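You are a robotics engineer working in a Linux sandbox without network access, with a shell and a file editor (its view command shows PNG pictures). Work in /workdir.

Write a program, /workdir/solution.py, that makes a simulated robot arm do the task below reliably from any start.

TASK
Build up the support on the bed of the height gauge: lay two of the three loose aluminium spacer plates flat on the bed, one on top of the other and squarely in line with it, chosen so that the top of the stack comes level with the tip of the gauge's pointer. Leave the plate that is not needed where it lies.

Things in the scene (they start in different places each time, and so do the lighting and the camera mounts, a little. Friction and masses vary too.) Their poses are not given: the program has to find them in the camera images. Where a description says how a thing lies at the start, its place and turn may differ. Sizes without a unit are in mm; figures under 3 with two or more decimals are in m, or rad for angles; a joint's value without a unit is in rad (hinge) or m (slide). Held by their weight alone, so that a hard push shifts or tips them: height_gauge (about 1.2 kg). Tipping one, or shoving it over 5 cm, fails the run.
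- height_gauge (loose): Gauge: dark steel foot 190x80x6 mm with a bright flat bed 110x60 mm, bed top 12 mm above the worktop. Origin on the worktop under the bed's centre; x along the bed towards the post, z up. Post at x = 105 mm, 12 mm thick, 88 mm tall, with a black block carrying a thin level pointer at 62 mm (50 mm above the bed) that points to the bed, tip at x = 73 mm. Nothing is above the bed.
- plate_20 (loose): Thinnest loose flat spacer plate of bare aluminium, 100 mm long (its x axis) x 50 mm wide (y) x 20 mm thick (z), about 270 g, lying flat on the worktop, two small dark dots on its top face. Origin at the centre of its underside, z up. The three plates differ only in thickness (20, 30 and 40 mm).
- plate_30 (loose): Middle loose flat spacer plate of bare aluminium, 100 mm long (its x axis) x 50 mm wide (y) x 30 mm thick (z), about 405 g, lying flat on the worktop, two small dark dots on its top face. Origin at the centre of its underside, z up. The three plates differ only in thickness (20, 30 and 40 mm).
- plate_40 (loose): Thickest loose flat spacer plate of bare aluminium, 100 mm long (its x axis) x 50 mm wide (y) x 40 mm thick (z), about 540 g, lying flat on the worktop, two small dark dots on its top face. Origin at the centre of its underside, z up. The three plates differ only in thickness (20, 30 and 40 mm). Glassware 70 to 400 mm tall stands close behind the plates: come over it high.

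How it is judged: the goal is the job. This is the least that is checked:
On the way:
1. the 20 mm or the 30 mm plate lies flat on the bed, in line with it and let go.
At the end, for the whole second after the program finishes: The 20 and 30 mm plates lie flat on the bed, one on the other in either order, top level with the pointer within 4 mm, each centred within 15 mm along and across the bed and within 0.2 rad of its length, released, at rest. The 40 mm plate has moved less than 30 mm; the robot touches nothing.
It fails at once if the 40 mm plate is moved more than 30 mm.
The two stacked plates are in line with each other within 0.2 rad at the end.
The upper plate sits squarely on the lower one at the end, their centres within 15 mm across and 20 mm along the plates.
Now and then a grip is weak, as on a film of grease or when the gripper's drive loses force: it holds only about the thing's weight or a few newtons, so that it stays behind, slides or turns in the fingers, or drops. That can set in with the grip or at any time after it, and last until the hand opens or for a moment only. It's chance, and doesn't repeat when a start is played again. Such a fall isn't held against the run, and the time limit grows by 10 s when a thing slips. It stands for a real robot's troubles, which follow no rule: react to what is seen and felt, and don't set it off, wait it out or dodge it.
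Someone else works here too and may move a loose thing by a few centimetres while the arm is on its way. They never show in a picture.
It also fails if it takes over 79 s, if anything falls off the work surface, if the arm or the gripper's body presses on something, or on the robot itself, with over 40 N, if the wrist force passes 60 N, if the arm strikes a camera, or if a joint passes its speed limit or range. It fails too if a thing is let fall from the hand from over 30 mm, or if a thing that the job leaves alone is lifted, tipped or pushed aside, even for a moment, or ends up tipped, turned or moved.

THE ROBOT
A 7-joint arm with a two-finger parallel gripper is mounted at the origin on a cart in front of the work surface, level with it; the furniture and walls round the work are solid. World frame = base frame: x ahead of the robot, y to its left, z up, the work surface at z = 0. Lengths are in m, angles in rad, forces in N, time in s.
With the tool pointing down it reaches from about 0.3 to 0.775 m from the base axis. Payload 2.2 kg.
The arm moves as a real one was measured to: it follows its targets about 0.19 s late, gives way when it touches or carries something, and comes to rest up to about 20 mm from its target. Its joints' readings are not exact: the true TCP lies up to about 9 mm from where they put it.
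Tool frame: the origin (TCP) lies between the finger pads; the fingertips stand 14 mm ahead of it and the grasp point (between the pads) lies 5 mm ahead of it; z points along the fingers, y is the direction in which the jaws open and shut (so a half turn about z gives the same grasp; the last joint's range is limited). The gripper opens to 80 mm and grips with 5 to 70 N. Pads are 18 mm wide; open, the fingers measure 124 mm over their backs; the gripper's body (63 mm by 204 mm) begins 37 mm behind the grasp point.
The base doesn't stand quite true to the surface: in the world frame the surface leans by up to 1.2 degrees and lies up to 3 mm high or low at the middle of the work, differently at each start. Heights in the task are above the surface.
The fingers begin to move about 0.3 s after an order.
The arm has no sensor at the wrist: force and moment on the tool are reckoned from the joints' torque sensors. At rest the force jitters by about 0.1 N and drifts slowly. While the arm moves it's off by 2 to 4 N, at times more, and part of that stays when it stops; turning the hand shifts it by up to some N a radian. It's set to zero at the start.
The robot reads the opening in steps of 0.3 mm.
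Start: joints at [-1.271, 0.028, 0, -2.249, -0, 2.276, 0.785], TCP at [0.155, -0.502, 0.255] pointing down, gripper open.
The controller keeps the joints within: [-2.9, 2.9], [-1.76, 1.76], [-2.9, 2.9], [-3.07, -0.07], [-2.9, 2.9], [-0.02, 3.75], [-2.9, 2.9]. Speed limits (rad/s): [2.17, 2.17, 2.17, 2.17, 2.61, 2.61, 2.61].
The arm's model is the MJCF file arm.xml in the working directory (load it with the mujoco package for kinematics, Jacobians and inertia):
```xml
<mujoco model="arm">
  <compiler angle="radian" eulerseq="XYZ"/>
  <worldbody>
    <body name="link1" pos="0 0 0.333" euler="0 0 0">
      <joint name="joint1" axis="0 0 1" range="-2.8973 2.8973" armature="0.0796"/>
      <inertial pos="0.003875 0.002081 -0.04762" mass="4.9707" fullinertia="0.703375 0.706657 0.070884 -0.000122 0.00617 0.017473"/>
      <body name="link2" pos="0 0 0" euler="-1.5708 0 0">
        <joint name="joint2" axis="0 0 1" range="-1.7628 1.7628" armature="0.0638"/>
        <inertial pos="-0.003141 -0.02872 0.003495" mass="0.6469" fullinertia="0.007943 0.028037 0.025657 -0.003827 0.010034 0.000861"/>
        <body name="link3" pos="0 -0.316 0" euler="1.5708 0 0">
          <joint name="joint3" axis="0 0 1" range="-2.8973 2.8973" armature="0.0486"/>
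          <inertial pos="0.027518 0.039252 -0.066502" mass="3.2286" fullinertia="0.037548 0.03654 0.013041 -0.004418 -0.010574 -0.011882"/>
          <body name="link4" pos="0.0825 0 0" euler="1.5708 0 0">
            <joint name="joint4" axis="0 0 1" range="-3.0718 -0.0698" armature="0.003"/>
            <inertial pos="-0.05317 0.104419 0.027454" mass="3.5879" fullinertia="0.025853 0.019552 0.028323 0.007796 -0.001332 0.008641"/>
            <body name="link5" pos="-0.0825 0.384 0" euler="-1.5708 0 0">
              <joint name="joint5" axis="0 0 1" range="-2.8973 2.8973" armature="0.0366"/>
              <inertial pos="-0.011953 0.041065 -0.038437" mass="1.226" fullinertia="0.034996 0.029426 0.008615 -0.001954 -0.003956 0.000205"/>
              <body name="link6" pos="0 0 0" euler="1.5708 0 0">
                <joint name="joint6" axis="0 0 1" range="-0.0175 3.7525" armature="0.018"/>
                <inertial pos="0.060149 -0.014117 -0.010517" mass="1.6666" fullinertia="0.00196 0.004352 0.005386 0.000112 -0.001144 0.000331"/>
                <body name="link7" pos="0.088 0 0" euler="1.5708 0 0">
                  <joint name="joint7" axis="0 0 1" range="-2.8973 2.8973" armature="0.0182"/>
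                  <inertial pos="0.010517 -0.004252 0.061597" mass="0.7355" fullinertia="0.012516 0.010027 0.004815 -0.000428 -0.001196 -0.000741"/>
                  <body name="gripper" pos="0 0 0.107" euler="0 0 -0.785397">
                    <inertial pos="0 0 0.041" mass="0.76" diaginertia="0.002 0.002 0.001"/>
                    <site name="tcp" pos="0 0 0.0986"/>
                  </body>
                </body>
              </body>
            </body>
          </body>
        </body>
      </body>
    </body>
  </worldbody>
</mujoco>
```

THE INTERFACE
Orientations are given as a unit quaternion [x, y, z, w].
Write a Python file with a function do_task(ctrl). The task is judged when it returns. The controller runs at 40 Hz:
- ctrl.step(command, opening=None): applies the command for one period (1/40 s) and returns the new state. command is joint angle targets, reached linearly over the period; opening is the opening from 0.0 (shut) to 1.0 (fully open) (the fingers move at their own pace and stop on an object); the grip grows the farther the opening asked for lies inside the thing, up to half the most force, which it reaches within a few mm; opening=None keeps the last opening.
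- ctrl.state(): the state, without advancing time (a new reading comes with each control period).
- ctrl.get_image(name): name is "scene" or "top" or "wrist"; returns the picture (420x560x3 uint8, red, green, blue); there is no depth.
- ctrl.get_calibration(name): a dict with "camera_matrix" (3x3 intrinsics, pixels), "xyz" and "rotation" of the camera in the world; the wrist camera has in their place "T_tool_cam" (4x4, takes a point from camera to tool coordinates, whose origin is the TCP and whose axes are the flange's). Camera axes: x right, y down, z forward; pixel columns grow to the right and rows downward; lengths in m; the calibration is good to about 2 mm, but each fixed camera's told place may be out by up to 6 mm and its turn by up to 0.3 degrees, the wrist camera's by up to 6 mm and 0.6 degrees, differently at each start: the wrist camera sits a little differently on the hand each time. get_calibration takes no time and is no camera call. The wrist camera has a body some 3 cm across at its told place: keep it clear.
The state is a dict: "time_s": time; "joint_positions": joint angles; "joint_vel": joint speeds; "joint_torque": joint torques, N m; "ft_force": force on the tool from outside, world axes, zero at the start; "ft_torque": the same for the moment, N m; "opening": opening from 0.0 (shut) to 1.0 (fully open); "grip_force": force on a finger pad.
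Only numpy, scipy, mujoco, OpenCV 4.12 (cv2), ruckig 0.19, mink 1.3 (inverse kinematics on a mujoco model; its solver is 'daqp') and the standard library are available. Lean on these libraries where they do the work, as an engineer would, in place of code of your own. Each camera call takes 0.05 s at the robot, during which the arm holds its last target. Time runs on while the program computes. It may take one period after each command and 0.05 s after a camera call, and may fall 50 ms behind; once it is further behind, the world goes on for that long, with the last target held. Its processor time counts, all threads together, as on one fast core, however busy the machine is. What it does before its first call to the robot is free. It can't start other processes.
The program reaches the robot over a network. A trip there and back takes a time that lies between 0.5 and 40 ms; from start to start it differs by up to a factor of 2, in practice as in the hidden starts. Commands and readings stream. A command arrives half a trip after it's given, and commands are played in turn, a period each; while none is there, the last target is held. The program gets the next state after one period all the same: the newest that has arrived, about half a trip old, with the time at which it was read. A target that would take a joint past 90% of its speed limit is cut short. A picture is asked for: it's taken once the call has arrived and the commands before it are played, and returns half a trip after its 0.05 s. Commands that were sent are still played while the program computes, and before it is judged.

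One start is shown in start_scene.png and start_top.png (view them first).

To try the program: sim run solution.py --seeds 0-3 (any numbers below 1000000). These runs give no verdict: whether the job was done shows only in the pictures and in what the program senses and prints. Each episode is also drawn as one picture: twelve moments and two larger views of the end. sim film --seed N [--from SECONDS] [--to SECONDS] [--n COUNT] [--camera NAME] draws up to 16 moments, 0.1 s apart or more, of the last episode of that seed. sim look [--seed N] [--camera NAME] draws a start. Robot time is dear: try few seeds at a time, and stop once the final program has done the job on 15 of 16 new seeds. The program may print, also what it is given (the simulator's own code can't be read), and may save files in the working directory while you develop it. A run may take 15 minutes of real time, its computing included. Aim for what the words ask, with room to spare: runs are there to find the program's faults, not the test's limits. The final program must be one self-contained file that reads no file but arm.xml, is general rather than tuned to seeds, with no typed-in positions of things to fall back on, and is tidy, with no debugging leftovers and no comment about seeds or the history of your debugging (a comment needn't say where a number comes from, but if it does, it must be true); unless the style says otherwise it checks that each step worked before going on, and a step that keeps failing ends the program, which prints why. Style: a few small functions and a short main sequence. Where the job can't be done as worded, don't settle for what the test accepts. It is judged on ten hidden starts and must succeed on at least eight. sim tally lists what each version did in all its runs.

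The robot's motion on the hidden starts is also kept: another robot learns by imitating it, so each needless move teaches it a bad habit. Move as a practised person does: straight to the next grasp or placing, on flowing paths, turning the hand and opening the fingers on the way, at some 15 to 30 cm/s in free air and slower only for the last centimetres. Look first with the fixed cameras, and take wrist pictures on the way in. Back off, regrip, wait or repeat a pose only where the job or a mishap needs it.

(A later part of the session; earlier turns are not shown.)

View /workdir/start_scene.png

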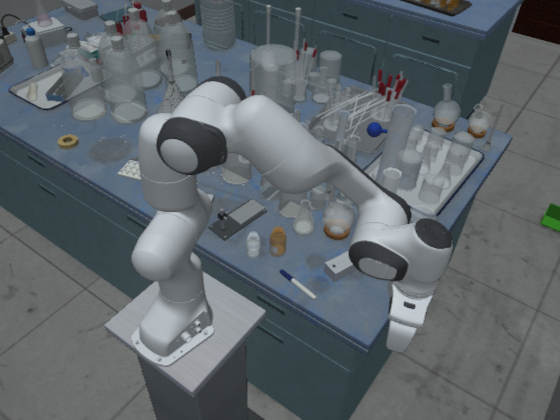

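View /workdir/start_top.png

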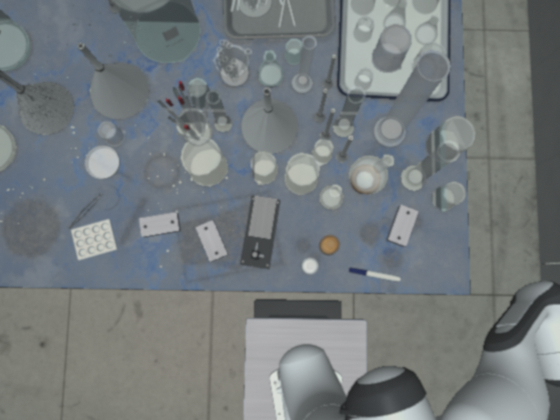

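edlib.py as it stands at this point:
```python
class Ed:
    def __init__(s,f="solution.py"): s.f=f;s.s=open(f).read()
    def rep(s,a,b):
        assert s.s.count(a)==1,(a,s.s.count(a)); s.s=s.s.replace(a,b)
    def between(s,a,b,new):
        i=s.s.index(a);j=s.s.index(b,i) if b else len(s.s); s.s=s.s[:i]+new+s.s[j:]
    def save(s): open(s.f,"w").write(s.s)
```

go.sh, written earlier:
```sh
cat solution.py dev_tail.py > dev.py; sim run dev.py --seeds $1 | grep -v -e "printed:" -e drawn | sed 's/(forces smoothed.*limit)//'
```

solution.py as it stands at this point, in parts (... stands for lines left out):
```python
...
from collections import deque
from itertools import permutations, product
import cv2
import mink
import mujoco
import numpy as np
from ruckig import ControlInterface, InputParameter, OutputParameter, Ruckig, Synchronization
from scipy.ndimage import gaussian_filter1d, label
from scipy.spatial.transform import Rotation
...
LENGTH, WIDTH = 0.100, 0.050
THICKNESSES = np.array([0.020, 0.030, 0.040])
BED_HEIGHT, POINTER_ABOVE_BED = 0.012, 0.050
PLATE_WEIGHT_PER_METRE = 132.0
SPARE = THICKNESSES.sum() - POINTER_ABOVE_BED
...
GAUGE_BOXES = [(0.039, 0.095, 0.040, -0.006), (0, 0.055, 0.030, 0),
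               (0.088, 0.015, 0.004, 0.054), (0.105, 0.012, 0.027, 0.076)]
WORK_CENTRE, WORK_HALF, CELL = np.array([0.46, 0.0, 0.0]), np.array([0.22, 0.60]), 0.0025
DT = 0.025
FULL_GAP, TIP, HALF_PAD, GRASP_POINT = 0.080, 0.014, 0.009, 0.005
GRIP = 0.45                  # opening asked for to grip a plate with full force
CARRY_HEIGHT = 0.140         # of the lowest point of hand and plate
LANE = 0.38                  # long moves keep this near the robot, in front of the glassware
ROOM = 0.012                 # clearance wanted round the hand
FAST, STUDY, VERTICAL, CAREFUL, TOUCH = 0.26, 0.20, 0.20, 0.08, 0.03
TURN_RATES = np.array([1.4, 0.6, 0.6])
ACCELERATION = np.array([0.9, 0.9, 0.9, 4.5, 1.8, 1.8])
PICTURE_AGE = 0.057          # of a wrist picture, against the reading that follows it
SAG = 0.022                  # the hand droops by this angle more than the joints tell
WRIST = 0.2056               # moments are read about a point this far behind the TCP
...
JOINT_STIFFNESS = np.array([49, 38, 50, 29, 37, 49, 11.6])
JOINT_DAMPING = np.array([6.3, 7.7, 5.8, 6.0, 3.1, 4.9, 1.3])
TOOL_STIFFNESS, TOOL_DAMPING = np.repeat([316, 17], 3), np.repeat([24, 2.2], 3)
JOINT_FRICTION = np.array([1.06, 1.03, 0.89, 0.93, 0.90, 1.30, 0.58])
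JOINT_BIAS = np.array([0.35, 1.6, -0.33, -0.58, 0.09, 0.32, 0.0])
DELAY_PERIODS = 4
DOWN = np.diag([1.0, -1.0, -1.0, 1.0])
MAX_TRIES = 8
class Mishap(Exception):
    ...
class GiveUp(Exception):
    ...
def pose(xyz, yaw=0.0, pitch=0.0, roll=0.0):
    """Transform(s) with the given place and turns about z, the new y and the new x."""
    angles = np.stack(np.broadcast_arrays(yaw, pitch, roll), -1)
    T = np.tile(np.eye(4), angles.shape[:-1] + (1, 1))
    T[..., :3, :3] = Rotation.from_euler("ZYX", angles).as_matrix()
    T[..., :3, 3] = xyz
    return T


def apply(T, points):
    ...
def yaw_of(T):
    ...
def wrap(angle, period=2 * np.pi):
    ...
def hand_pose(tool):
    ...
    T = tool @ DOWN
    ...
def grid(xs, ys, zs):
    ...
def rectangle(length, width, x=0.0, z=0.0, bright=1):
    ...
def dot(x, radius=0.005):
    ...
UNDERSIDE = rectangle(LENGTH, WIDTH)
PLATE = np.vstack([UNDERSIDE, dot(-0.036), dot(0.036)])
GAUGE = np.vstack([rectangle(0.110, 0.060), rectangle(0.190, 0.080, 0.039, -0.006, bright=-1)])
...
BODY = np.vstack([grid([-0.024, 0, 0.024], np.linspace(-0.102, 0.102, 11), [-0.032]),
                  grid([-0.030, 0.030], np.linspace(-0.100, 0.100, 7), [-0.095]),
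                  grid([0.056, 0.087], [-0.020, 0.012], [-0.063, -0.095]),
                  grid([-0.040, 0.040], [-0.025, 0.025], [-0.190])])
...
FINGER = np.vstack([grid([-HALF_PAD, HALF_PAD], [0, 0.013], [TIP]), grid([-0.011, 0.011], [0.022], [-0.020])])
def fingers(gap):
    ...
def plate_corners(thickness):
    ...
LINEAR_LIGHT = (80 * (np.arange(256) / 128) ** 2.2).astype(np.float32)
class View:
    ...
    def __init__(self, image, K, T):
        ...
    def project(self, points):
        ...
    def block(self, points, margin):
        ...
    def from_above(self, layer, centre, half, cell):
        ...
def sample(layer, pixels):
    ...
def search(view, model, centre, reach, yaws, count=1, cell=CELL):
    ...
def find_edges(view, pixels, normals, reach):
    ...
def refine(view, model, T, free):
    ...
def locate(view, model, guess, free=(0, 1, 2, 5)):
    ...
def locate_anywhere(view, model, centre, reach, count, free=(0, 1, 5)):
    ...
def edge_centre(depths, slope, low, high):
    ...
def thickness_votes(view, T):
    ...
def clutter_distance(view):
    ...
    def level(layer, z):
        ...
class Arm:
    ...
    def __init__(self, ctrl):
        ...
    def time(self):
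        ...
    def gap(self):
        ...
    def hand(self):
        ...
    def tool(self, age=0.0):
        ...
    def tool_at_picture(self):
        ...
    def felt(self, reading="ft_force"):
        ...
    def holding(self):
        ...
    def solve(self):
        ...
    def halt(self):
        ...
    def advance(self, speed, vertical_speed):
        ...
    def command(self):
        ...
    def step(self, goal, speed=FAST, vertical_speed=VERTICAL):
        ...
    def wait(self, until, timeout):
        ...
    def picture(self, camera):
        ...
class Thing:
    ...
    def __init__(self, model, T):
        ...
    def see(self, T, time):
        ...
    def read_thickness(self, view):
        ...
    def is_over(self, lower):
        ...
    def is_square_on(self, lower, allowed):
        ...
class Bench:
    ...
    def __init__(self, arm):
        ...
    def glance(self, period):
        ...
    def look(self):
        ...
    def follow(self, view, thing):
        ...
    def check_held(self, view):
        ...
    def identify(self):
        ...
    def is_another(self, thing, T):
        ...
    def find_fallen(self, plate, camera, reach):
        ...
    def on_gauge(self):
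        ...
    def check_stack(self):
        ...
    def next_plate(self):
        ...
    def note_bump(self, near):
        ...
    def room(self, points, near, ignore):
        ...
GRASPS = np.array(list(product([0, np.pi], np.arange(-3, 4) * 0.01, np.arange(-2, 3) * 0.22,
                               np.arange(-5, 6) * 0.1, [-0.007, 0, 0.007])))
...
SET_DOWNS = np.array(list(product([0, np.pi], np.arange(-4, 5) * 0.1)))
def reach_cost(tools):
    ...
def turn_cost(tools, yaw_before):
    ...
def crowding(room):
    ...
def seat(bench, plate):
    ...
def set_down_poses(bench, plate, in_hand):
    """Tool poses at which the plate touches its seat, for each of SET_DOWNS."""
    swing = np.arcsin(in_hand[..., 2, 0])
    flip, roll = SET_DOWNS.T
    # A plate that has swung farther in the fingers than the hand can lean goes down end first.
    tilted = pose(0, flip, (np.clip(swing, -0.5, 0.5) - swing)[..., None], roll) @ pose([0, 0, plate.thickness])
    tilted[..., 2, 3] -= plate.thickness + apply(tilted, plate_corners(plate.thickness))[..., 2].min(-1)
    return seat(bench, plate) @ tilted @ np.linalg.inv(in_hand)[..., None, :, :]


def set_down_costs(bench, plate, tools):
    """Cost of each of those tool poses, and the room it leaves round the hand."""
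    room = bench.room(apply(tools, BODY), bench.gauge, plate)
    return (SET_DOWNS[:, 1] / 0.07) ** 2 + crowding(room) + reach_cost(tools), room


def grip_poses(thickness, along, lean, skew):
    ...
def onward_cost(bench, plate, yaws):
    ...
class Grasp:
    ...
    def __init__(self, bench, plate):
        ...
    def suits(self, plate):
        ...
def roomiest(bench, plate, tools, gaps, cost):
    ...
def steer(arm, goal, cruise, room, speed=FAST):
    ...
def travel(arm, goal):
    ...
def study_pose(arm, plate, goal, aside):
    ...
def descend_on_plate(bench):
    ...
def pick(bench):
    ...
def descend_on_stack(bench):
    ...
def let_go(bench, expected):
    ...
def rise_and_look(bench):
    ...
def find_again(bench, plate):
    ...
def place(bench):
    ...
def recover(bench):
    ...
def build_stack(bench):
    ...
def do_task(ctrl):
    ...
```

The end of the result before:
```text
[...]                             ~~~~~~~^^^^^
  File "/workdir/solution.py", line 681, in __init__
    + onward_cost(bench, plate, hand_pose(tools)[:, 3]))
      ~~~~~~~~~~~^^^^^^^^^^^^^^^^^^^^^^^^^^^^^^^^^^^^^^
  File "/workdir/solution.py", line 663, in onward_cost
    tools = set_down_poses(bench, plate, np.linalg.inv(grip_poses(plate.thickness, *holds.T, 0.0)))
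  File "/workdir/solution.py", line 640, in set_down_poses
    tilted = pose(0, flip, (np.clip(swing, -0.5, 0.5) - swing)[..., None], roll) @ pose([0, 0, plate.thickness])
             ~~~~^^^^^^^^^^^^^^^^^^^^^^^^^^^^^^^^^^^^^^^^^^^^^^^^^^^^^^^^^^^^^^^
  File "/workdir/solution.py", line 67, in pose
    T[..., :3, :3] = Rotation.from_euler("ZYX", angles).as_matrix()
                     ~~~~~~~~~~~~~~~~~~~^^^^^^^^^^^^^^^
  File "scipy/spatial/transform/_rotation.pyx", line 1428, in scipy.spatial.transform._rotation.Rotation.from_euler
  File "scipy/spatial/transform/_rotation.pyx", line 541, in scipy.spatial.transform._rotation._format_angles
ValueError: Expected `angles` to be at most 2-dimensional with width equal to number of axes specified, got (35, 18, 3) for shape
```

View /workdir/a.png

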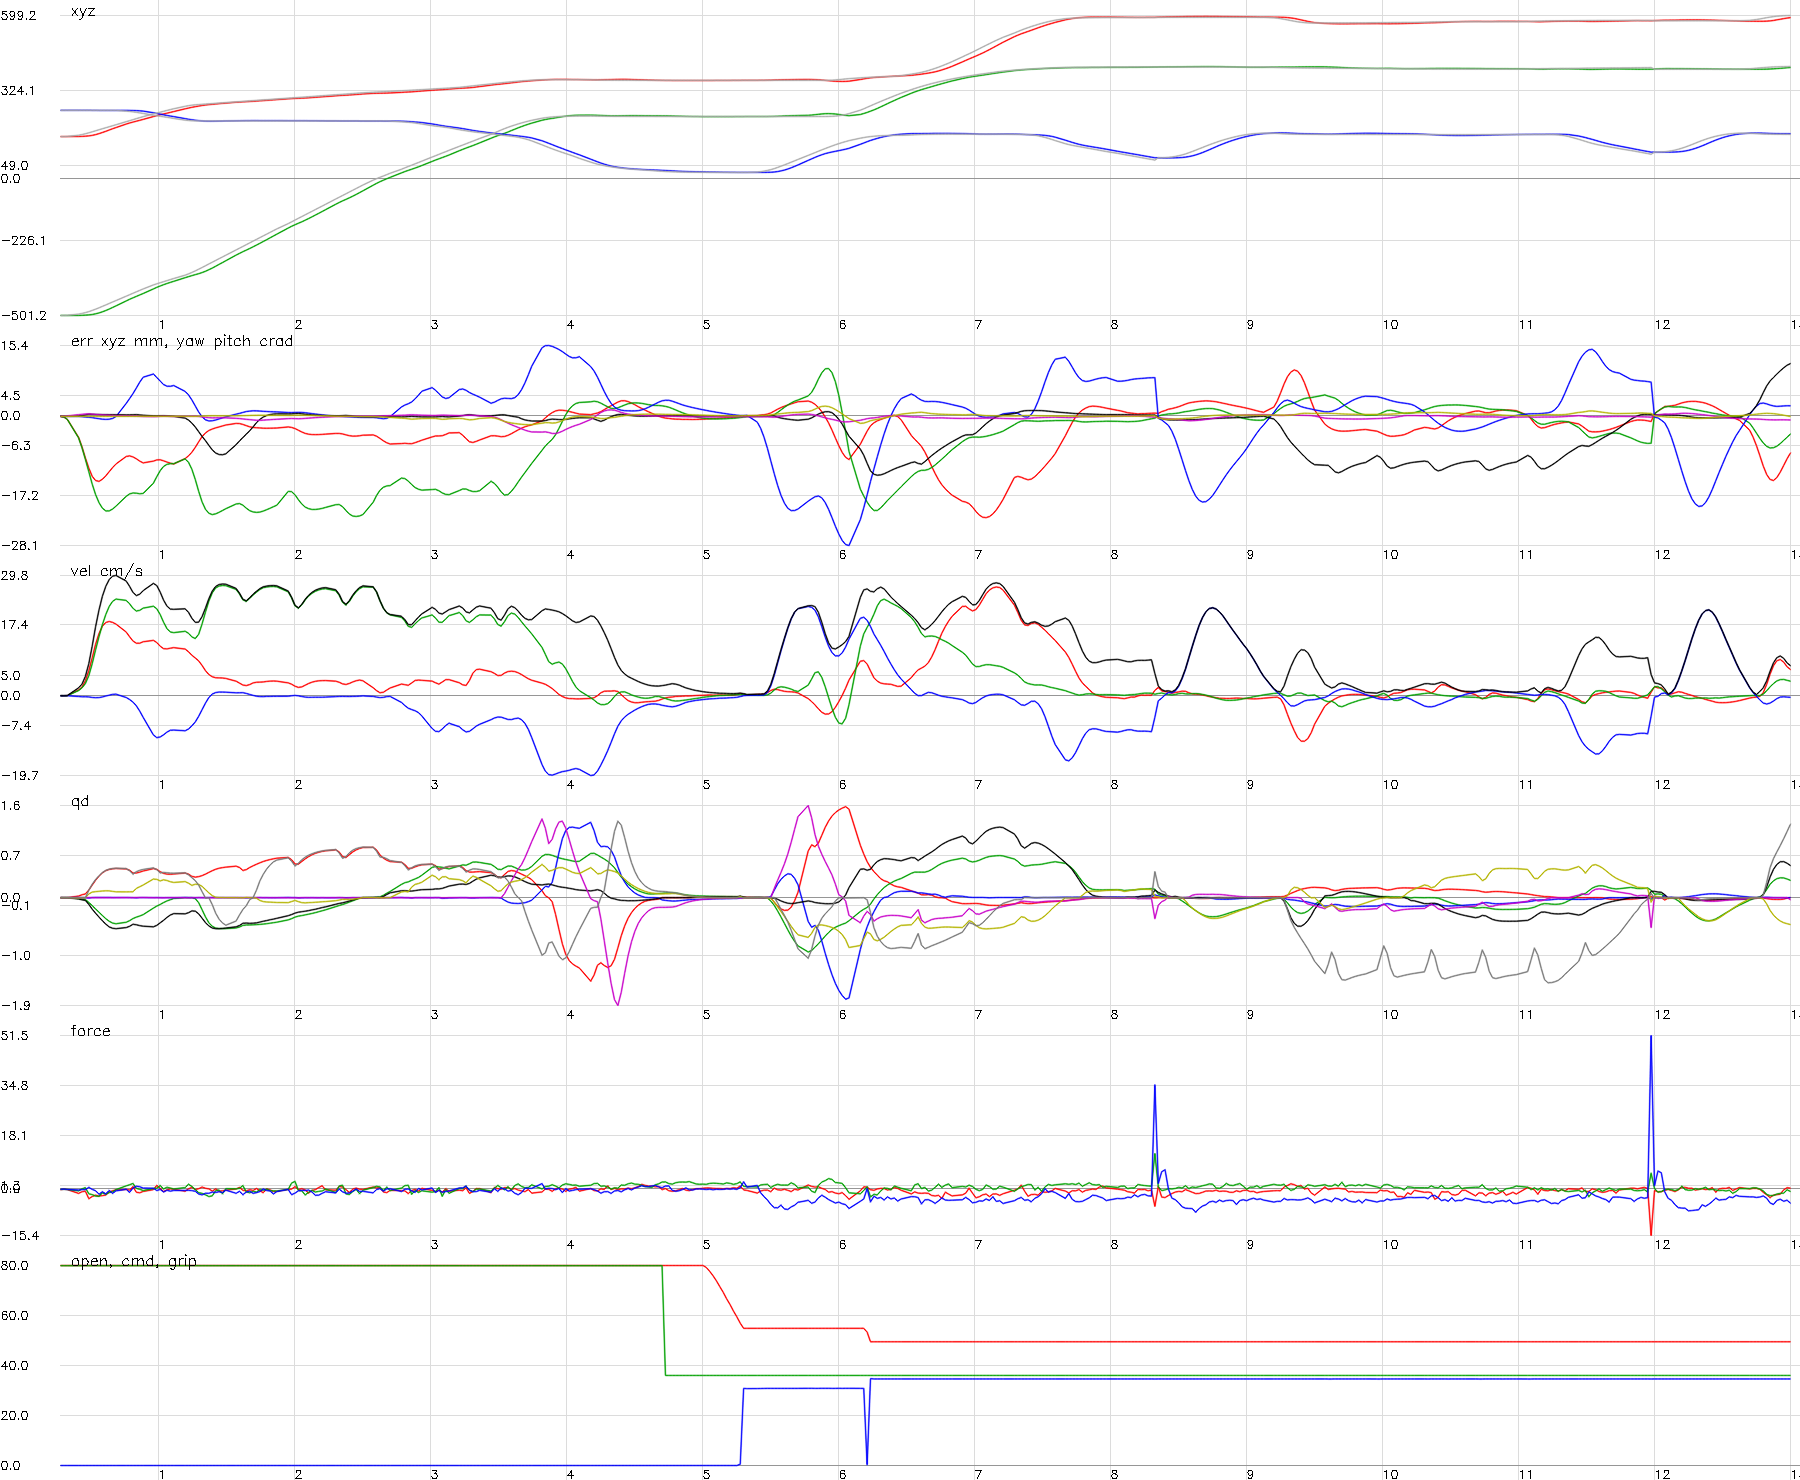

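```bash
cd /workdir && python - <<'E'
from edlib import Ed
e=Ed()
e.rep('Rotation.from_euler("ZYX", angles).as_matrix()','Rotation.from_euler("ZYX", angles.reshape(-1, 3)).as_matrix().reshape(*angles.shape, 3)')
e.rep("(np.clip(swing, -0.5, 0.5) - swing)","(swing - np.clip(swing, -0.5, 0.5))")
e.save()
E
OMP_NUM_THREADS=1 python t12.py
```

View /workdir/a.png

```text
0.pkl | [-0.03  0.    0.5   0.  ] r7 roll0.0 r19 35ms | [ 0.   -0.22 -0.1   0.  ] r14 roll0.0 r20 29ms | [-0.01  0.    0.    0.  ] r27 roll0.0 r12 30ms
1.pkl | [0.    0.    0.1   0.007] r11 roll0.0 r19 29ms | [0. 0. 0. 0.] r16 roll0.0 r19 30ms | [0. 0. 0. 0.] r32 roll0.0 r19 29ms
2.pkl | [ 0.   -0.22  0.    0.  ] r24 roll0.0 r13 27ms | [ 0.   -0.22  0.    0.  ] r33 roll0.0 r13 27ms | [0.01 0.   0.   0.  ] r43 roll0.0 r13 30ms
217868 | [0. 0. 0. 0.] r25 roll0.0 r18 29ms | [0. 0. 0. 0.] r20 roll0.0 r18 28ms | [0. 0. 0. 0.] r38 roll0.0 r18 28ms
233165 | [-0.01 -0.22  0.    0.  ] r12 roll-0.1 r7 28ms | [-0.02 -0.22  0.    0.  ] r27 roll-0.1 r13 30ms | [-0.02 -0.22  0.    0.  ] r25 roll-0.1 r13 30ms
233376 | [ 0.01  0.   -0.1   0.  ] r15 roll0.0 r50 30ms | [0. 0. 0. 0.] r37 roll0.0 r49 29ms | [0.01 0.   0.   0.  ] r13 roll0.0 r50 29ms
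235524 | [ 0.     0.    -0.2    0.007] r9 roll0.0 r38 31ms | [-0.01  0.    0.1   0.  ] r15 roll0.0 r39 29ms | [-0.01  0.    0.    0.  ] r12 roll0.0 r39 29ms
236497 | [-0.02 -0.22  0.    0.  ] r38 roll0.0 r10 28ms | [-0.02 -0.22  0.    0.  ] r47 roll0.0 r10 28ms | [-0.02 -0.22  0.    0.  ] r59 roll0.0 r10 28ms
244417 | [-0.01  -0.22  -0.1   -0.007] r10 roll0.0 r32 31ms | [0. 0. 0. 0.] r12 roll0.0 r47 30ms | [0.    0.    0.    0.007] r9 roll0.0 r47 29ms
244920 | [-0.02 -0.22  0.2   0.  ] r9 roll0.0 r22 31ms | [0.    0.    0.    0.007] r9 roll0.0 r49 30ms | [0. 0. 0. 0.] r13 roll0.0 r49 29ms
246320 | [-0.01  0.    0.    0.  ] r15 roll0.0 r10 27ms | [-0.02  -0.22   0.1    0.007] r8 roll0.0 r22 29ms | [-0.01  0.    0.    0.  ] r23 roll0.0 r10 30ms
252418 | [0. 0. 0. 0.] r10 roll0.0 r13 30ms | [-0.01  0.    0.    0.  ] r14 roll0.0 r22 28ms | [0. 0. 0. 0.] r27 roll0.0 r13 29ms
252629 | [0.03  0.22  0.    0.007] r10 roll0.1 r-15 28ms | [0.03 0.22 0.   0.  ] r45 roll0.1 r-15 28ms | [0.03 0.22 0.1  0.  ] r13 roll0.1 r-15 28ms
254266 | [0. 0. 0. 0.] r10 roll0.0 r49 27ms | [0. 0. 0. 0.] r36 roll0.0 r49 29ms | [0. 0. 0. 0.] r10 roll0.0 r49 29ms
259733 | [-0.02   0.     0.    -0.007] r-5 roll0.0 r10 32ms | [0. 0. 0. 0.] r35 roll0.0 r10 29ms | [-0.01 -0.22  0.    0.  ] r18 roll0.0 r18 29ms
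259820 | [ 0.02   0.    -0.1   -0.007] r8 roll0.0 r60 30ms | [-0.01  -0.22  -0.2   -0.007] r9 roll0.0 r32 31ms | [-0.01  0.    0.    0.  ] r12 roll0.0 r39 30ms
260701 | [0. 0. 0. 0.] r46 roll0.0 r24 30ms | [0. 0. 0. 0.] r23 roll0.0 r24 29ms | [0. 0. 0. 0.] r33 roll0.0 r24 29ms
273014 | [-0.01 -0.22  0.1   0.  ] r12 roll0.0 r32 29ms | [ 0.    -0.22   0.    -0.007] r13 roll0.0 r42 29ms | [0.  0.  0.1 0. ] r12 roll0.0 r40 30ms
277131 | [-0.03 -0.22  0.3   0.  ] r12 roll0.0 r12 33ms | [ 0.   -0.22  0.    0.  ] r10 roll0.0 r24 30ms | [-0.01  0.    0.    0.  ] r15 roll0.0 r18 30ms
283204 | [ 0.     0.     0.1   -0.007] r9 roll0.0 r24 32ms | [ 0.    -0.22  -0.2   -0.007] r7 roll0.0 r37 36ms | [0. 0. 0. 0.] r42 roll0.0 r24 35ms
286257 | [0. 0. 0. 0.] r45 roll0.0 r14 30ms | [0. 0. 0. 0.] r71 roll0.0 r20 30ms | [-0.01  0.   -0.1   0.  ] r11 roll0.0 r23 30ms
293940 | [ 0.     0.     0.    -0.007] r11 roll0.0 r49 31ms | [0. 0. 0. 0.] r25 roll0.0 r49 31ms | [0. 0. 0. 0.] r45 roll0.0 r49 31ms
3.pkl | [0. 0. 0. 0.] r29 roll0.0 r49 30ms | [0. 0. 0. 0.] r18 roll0.0 r49 31ms | [-0.01 -0.22  0.1   0.  ] r11 roll0.0 r32 29ms
4.pkl | [ 0.   -0.22  0.    0.  ] r37 roll0.0 r10 30ms | [0. 0. 0. 0.] r16 roll0.0 r18 31ms | [ 0.   -0.22  0.    0.  ] r56 roll0.0 r10 31ms
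5.pkl | [-0.02 -0.22  0.2   0.  ] r7 roll0.0 r22 31ms | [0. 0. 0. 0.] r12 roll0.0 r15 30ms | [0. 0. 0. 0.] r14 roll0.0 r15 30ms
6.pkl | [0.    0.    0.    0.007] r15 roll0.0 r45 29ms | [ 0.   -0.22  0.    0.  ] r10 roll0.0 r42 30ms | [0. 0. 0. 0.] r27 roll0.0 r45 29ms
7.pkl | [-0.01  0.   -0.1   0.  ] r11 roll0.0 r39 29ms | [-0.01 -0.22 -0.5   0.  ] r9 roll0.0 r32 33ms | [-0.03 -0.22  0.2   0.  ] r9 roll0.0 r12 36ms
```

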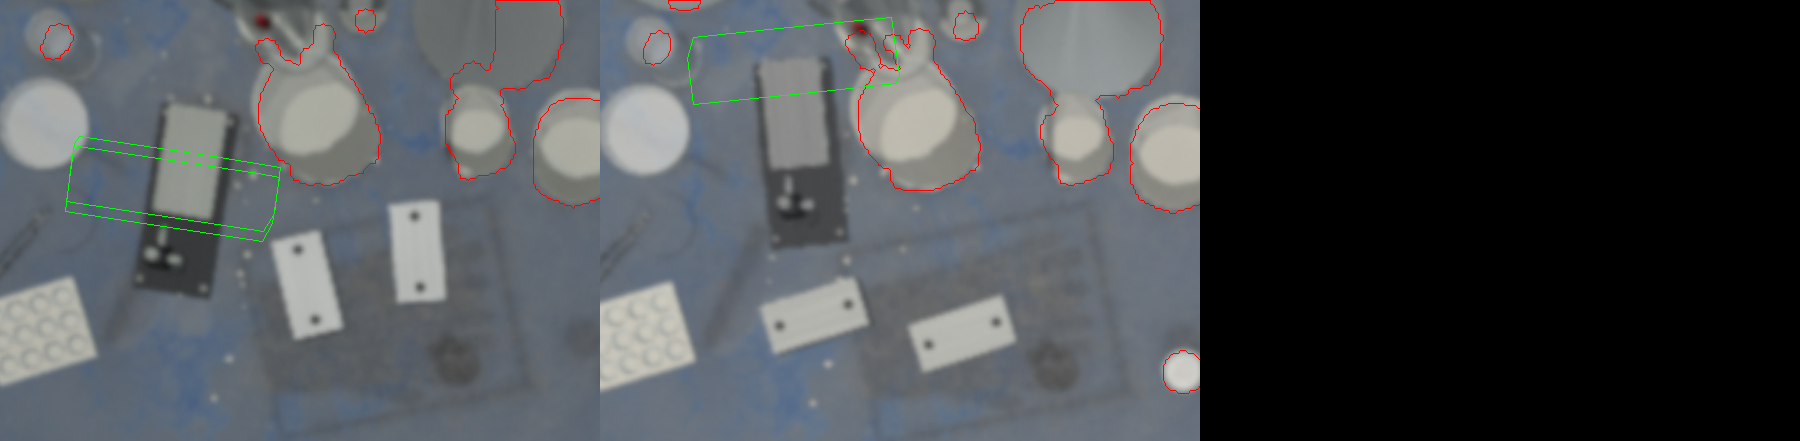

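```bash
cd /workdir && sed -i 's|(SET_DOWNS\[:, 1\] / 0.07) \*\* 2|abs(SET_DOWNS[:, 1]) / 0.03|' solution.py && OMP_NUM_THREADS=1 python t12.py | grep -e 2331 -e 2526 -e 2364; bash go.sh 26,12,27,28
```

```text
233165 | [-0.03 -0.22  0.    0.  ] r23 roll0.0 r12 28ms | [-0.03 -0.22  0.    0.  ] r26 roll0.0 r12 28ms | [-0.03 -0.22  0.    0.  ] r23 roll0.0 r12 29ms
236497 | [-0.02 -0.22  0.    0.  ] r38 roll0.0 r10 29ms | [-0.02 -0.22  0.    0.  ] r47 roll0.0 r10 30ms | [-0.02 -0.22  0.    0.  ] r59 roll0.0 r10 29ms
252629 | [ 0.02  0.   -0.1   0.  ] r12 roll-0.4 r-8 28ms | [-0.01  0.    0.1   0.  ] r43 roll-0.4 r-8 29ms | [0.03 0.22 0.1  0.  ] r13 roll0.4 r-5 28ms
seed 26: stopped at 33.37 s: the program stopped with an error, or used up its computing time (33.37 s, 0.53 s of it while the program computed)
  peaks : {'wrist_N': 14.62, 'joint_speed': 0.76}
    Traceback (most recent call last):
      File "/workdir/dev.py", line 930, in do_task
        try: _real_do(P())
             ~~~~~~~~^^^^^
      File "/workdir/dev.py", line 887, in do_task
        build_stack(Bench(arm))
        ~~~~~~~~~~~^^^^^^^^^^^^
      File "/workdir/dev.py", line 874, in build_stack
        pick(bench)
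        ~~~~^^^^^^^
      File "/workdir/dev.py", line 921, in g
        r=f(b,*a); _ev("== %s done %.2f"%(name,b.arm.time),b.arm.hand.round(4),hand_pose(b.arm.tool()).round(4),b.arm.state["ft_force"].round(1),b.arm.state["opening"],b.arm.state["grip_force"]); return r
      File "/workdir/dev.py", line 782, in pick
        arm, grasp = bench.arm, descend_on_plate(bench)
                                ~~~~~~~~~~~~~~~~^^^^^^^
      File "/workdir/dev.py", line 921, in g
        r=f(b,*a); _ev("== %s done %.2f"%(name,b.arm.time),b.arm.hand.round(4),hand_pose(b.arm.tool()).round(4),b.arm.state["ft_force"].round(1),b.arm.state["opening"],b.arm.state["grip_force"]); return r
      File "/workdir/dev.py", line 758, in descend_on_plate
        plate = bench.target = bench.next_plate()
                               ~~~~~~~~~~~~~~~~^^
      File "/workdir/dev.py", line 578, in next_plate
        return min(askew or loose, key=lambda p: np.linalg.norm(p.T[:2, 3] - self.arm.hand[:2]))
    ValueError: min() iterable argument is empty
    
    During handling of the above exception, another exception occurred:
    
    Traceback (most recent call last):
      File "/workdir/dev.py", line 934, in do_task
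        print("  final:",["%.0f: %s"%(p.thickness*1e3,_f(np.linalg.inv(b.gauge.T)@p.T)) for p in b.plates if b.is_over(p,b.gauge)],[p.votes.round(1).tolist() for p in b.plates])
                                                                                                             ^^^^^^^^^
    AttributeError: 'Bench' object has no attribute 'is_over'
      0.1 grasp a t30 [ 3.142  0.02   0.    -0.1    0.   ] room 12 cpu 28
      0.7 grasp a t30 [ 3.142  0.01   0.    -0.1    0.   ] room 10 cpu 31
      0.9 grasp c t30 [ 3.142 -0.01   0.     0.1    0.   ] room 43 cpu 28
      3.3 grasp c t30 [ 3.142 -0.01   0.     0.1    0.   ] room 43 cpu 28
      3.5 grasp c t20 [3.142 0.02  0.    0.    0.   ] room 43 cpu 28
      10.1 grasp b t30 [0.   0.03 0.22 0.1  0.  ] room 12 cpu 32
    The plate does not lie squarely on the stack.
      19.5 grasp b t30 [ 0.    0.03  0.44 -0.5   0.  ] room -3 cpu 40
    At 22.7 s the plate slipped from the fingers.
      23.9 grasp b t30 [ 0.    0.03  0.44 -0.4   0.  ] room 5 cpu 40
    The plate does not lie squarely on the stack.
      32.3 grasp b t30 [ 0.    0.03  0.22 -0.4   0.  ] room 2 cpu 40
seed 12: stopped at 16.86 s: the program stopped with an error, or used up its computing time (16.86 s, 0.17 s of it while the program computed)
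  peaks : {'wrist_N': 12.06, 'joint_speed': 0.83}
    Traceback (most recent call last):
      File "/workdir/dev.py", line 934, in do_task
        print("  final:",["%.0f: %s"%(p.thickness*1e3,_f(np.linalg.inv(b.gauge.T)@p.T)) for p in b.plates if b.is_over(p,b.gauge)],[p.votes.round(1).tolist() for p in b.plates])
                                                                                                             ^^^^^^^^^
    AttributeError: 'Bench' object has no attribute 'is_over'
      0.1 grasp c t30 [ 0.   -0.03 -0.22  0.    0.  ] room 23 cpu 28
      0.4 grasp c t30 [ 0.   -0.03 -0.22  0.    0.  ] room 23 cpu 48
      9.8 grasp a t20 [ 0.   -0.02 -0.22  0.    0.  ] room 17 cpu 32
    Done: both plates lie squarely on the bed.
seed 27: stopped at 15.83 s: the program stopped with an error, or used up its computing time (15.83 s, 0.26 s of it while the program computed)
  peaks : {'wrist_N': 13.63, 'joint_speed': 0.62}; upsets: ['plate_20 was moved 32 mm at 5.4 s']
    Traceback (most recent call last):
      File "/workdir/dev.py", line 934, in do_task
        print("  final:",["%.0f: %s"%(p.thickness*1e3,_f(np.linalg.inv(b.gauge.T)@p.T)) for p in b.plates if b.is_over(p,b.gauge)],[p.votes.round(1).tolist() for p in b.plates])
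                                                                                                             ^^^^^^^^^
    AttributeError: 'Bench' object has no attribute 'is_over'
      0.1 grasp c t30 [ 0.   -0.01  0.    0.    0.  ] room 23 cpu 28
      0.7 grasp c t30 [ 0.   -0.01  0.    0.    0.  ] room 25 cpu 32
      9.4 grasp b t20 [ 3.142 -0.01   0.     0.     0.   ] room 10 cpu 32
    Done: both plates lie squarely on the bed.
seed 28: stopped at 16.92 s: the program stopped with an error, or used up its computing time (16.92 s, 0.18 s of it while the program computed)
  peaks : {'wrist_N': 16.8, 'joint_speed': 0.86}
    Traceback (most recent call last):
      File "/workdir/dev.py", line 934, in do_task
        print("  final:",["%.0f: %s"%(p.thickness*1e3,_f(np.linalg.inv(b.gauge.T)@p.T)) for p in b.plates if b.is_over(p,b.gauge)],[p.votes.round(1).tolist() for p in b.plates])
                                                                                                             ^^^^^^^^^
    AttributeError: 'Bench' object has no attribute 'is_over'
      0.1 grasp a t30 [ 0.   -0.03 -0.44  0.    0.  ] room 33 cpu 32
      0.4 grasp a t30 [ 0.   -0.03 -0.44  0.    0.  ] room 32 cpu 28
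      0.7 grasp c t30 [ 3.142 -0.03  -0.44   0.     0.   ] room 15 cpu 32
      2.7 grasp c t30 [ 3.142 -0.03  -0.44   0.     0.   ] room 12 cpu 32
      9.9 grasp b t20 [ 3.142 -0.03  -0.44   0.     0.   ] room 21 cpu 28
    Done: both plates lie squarely on the bed.
4 run
```

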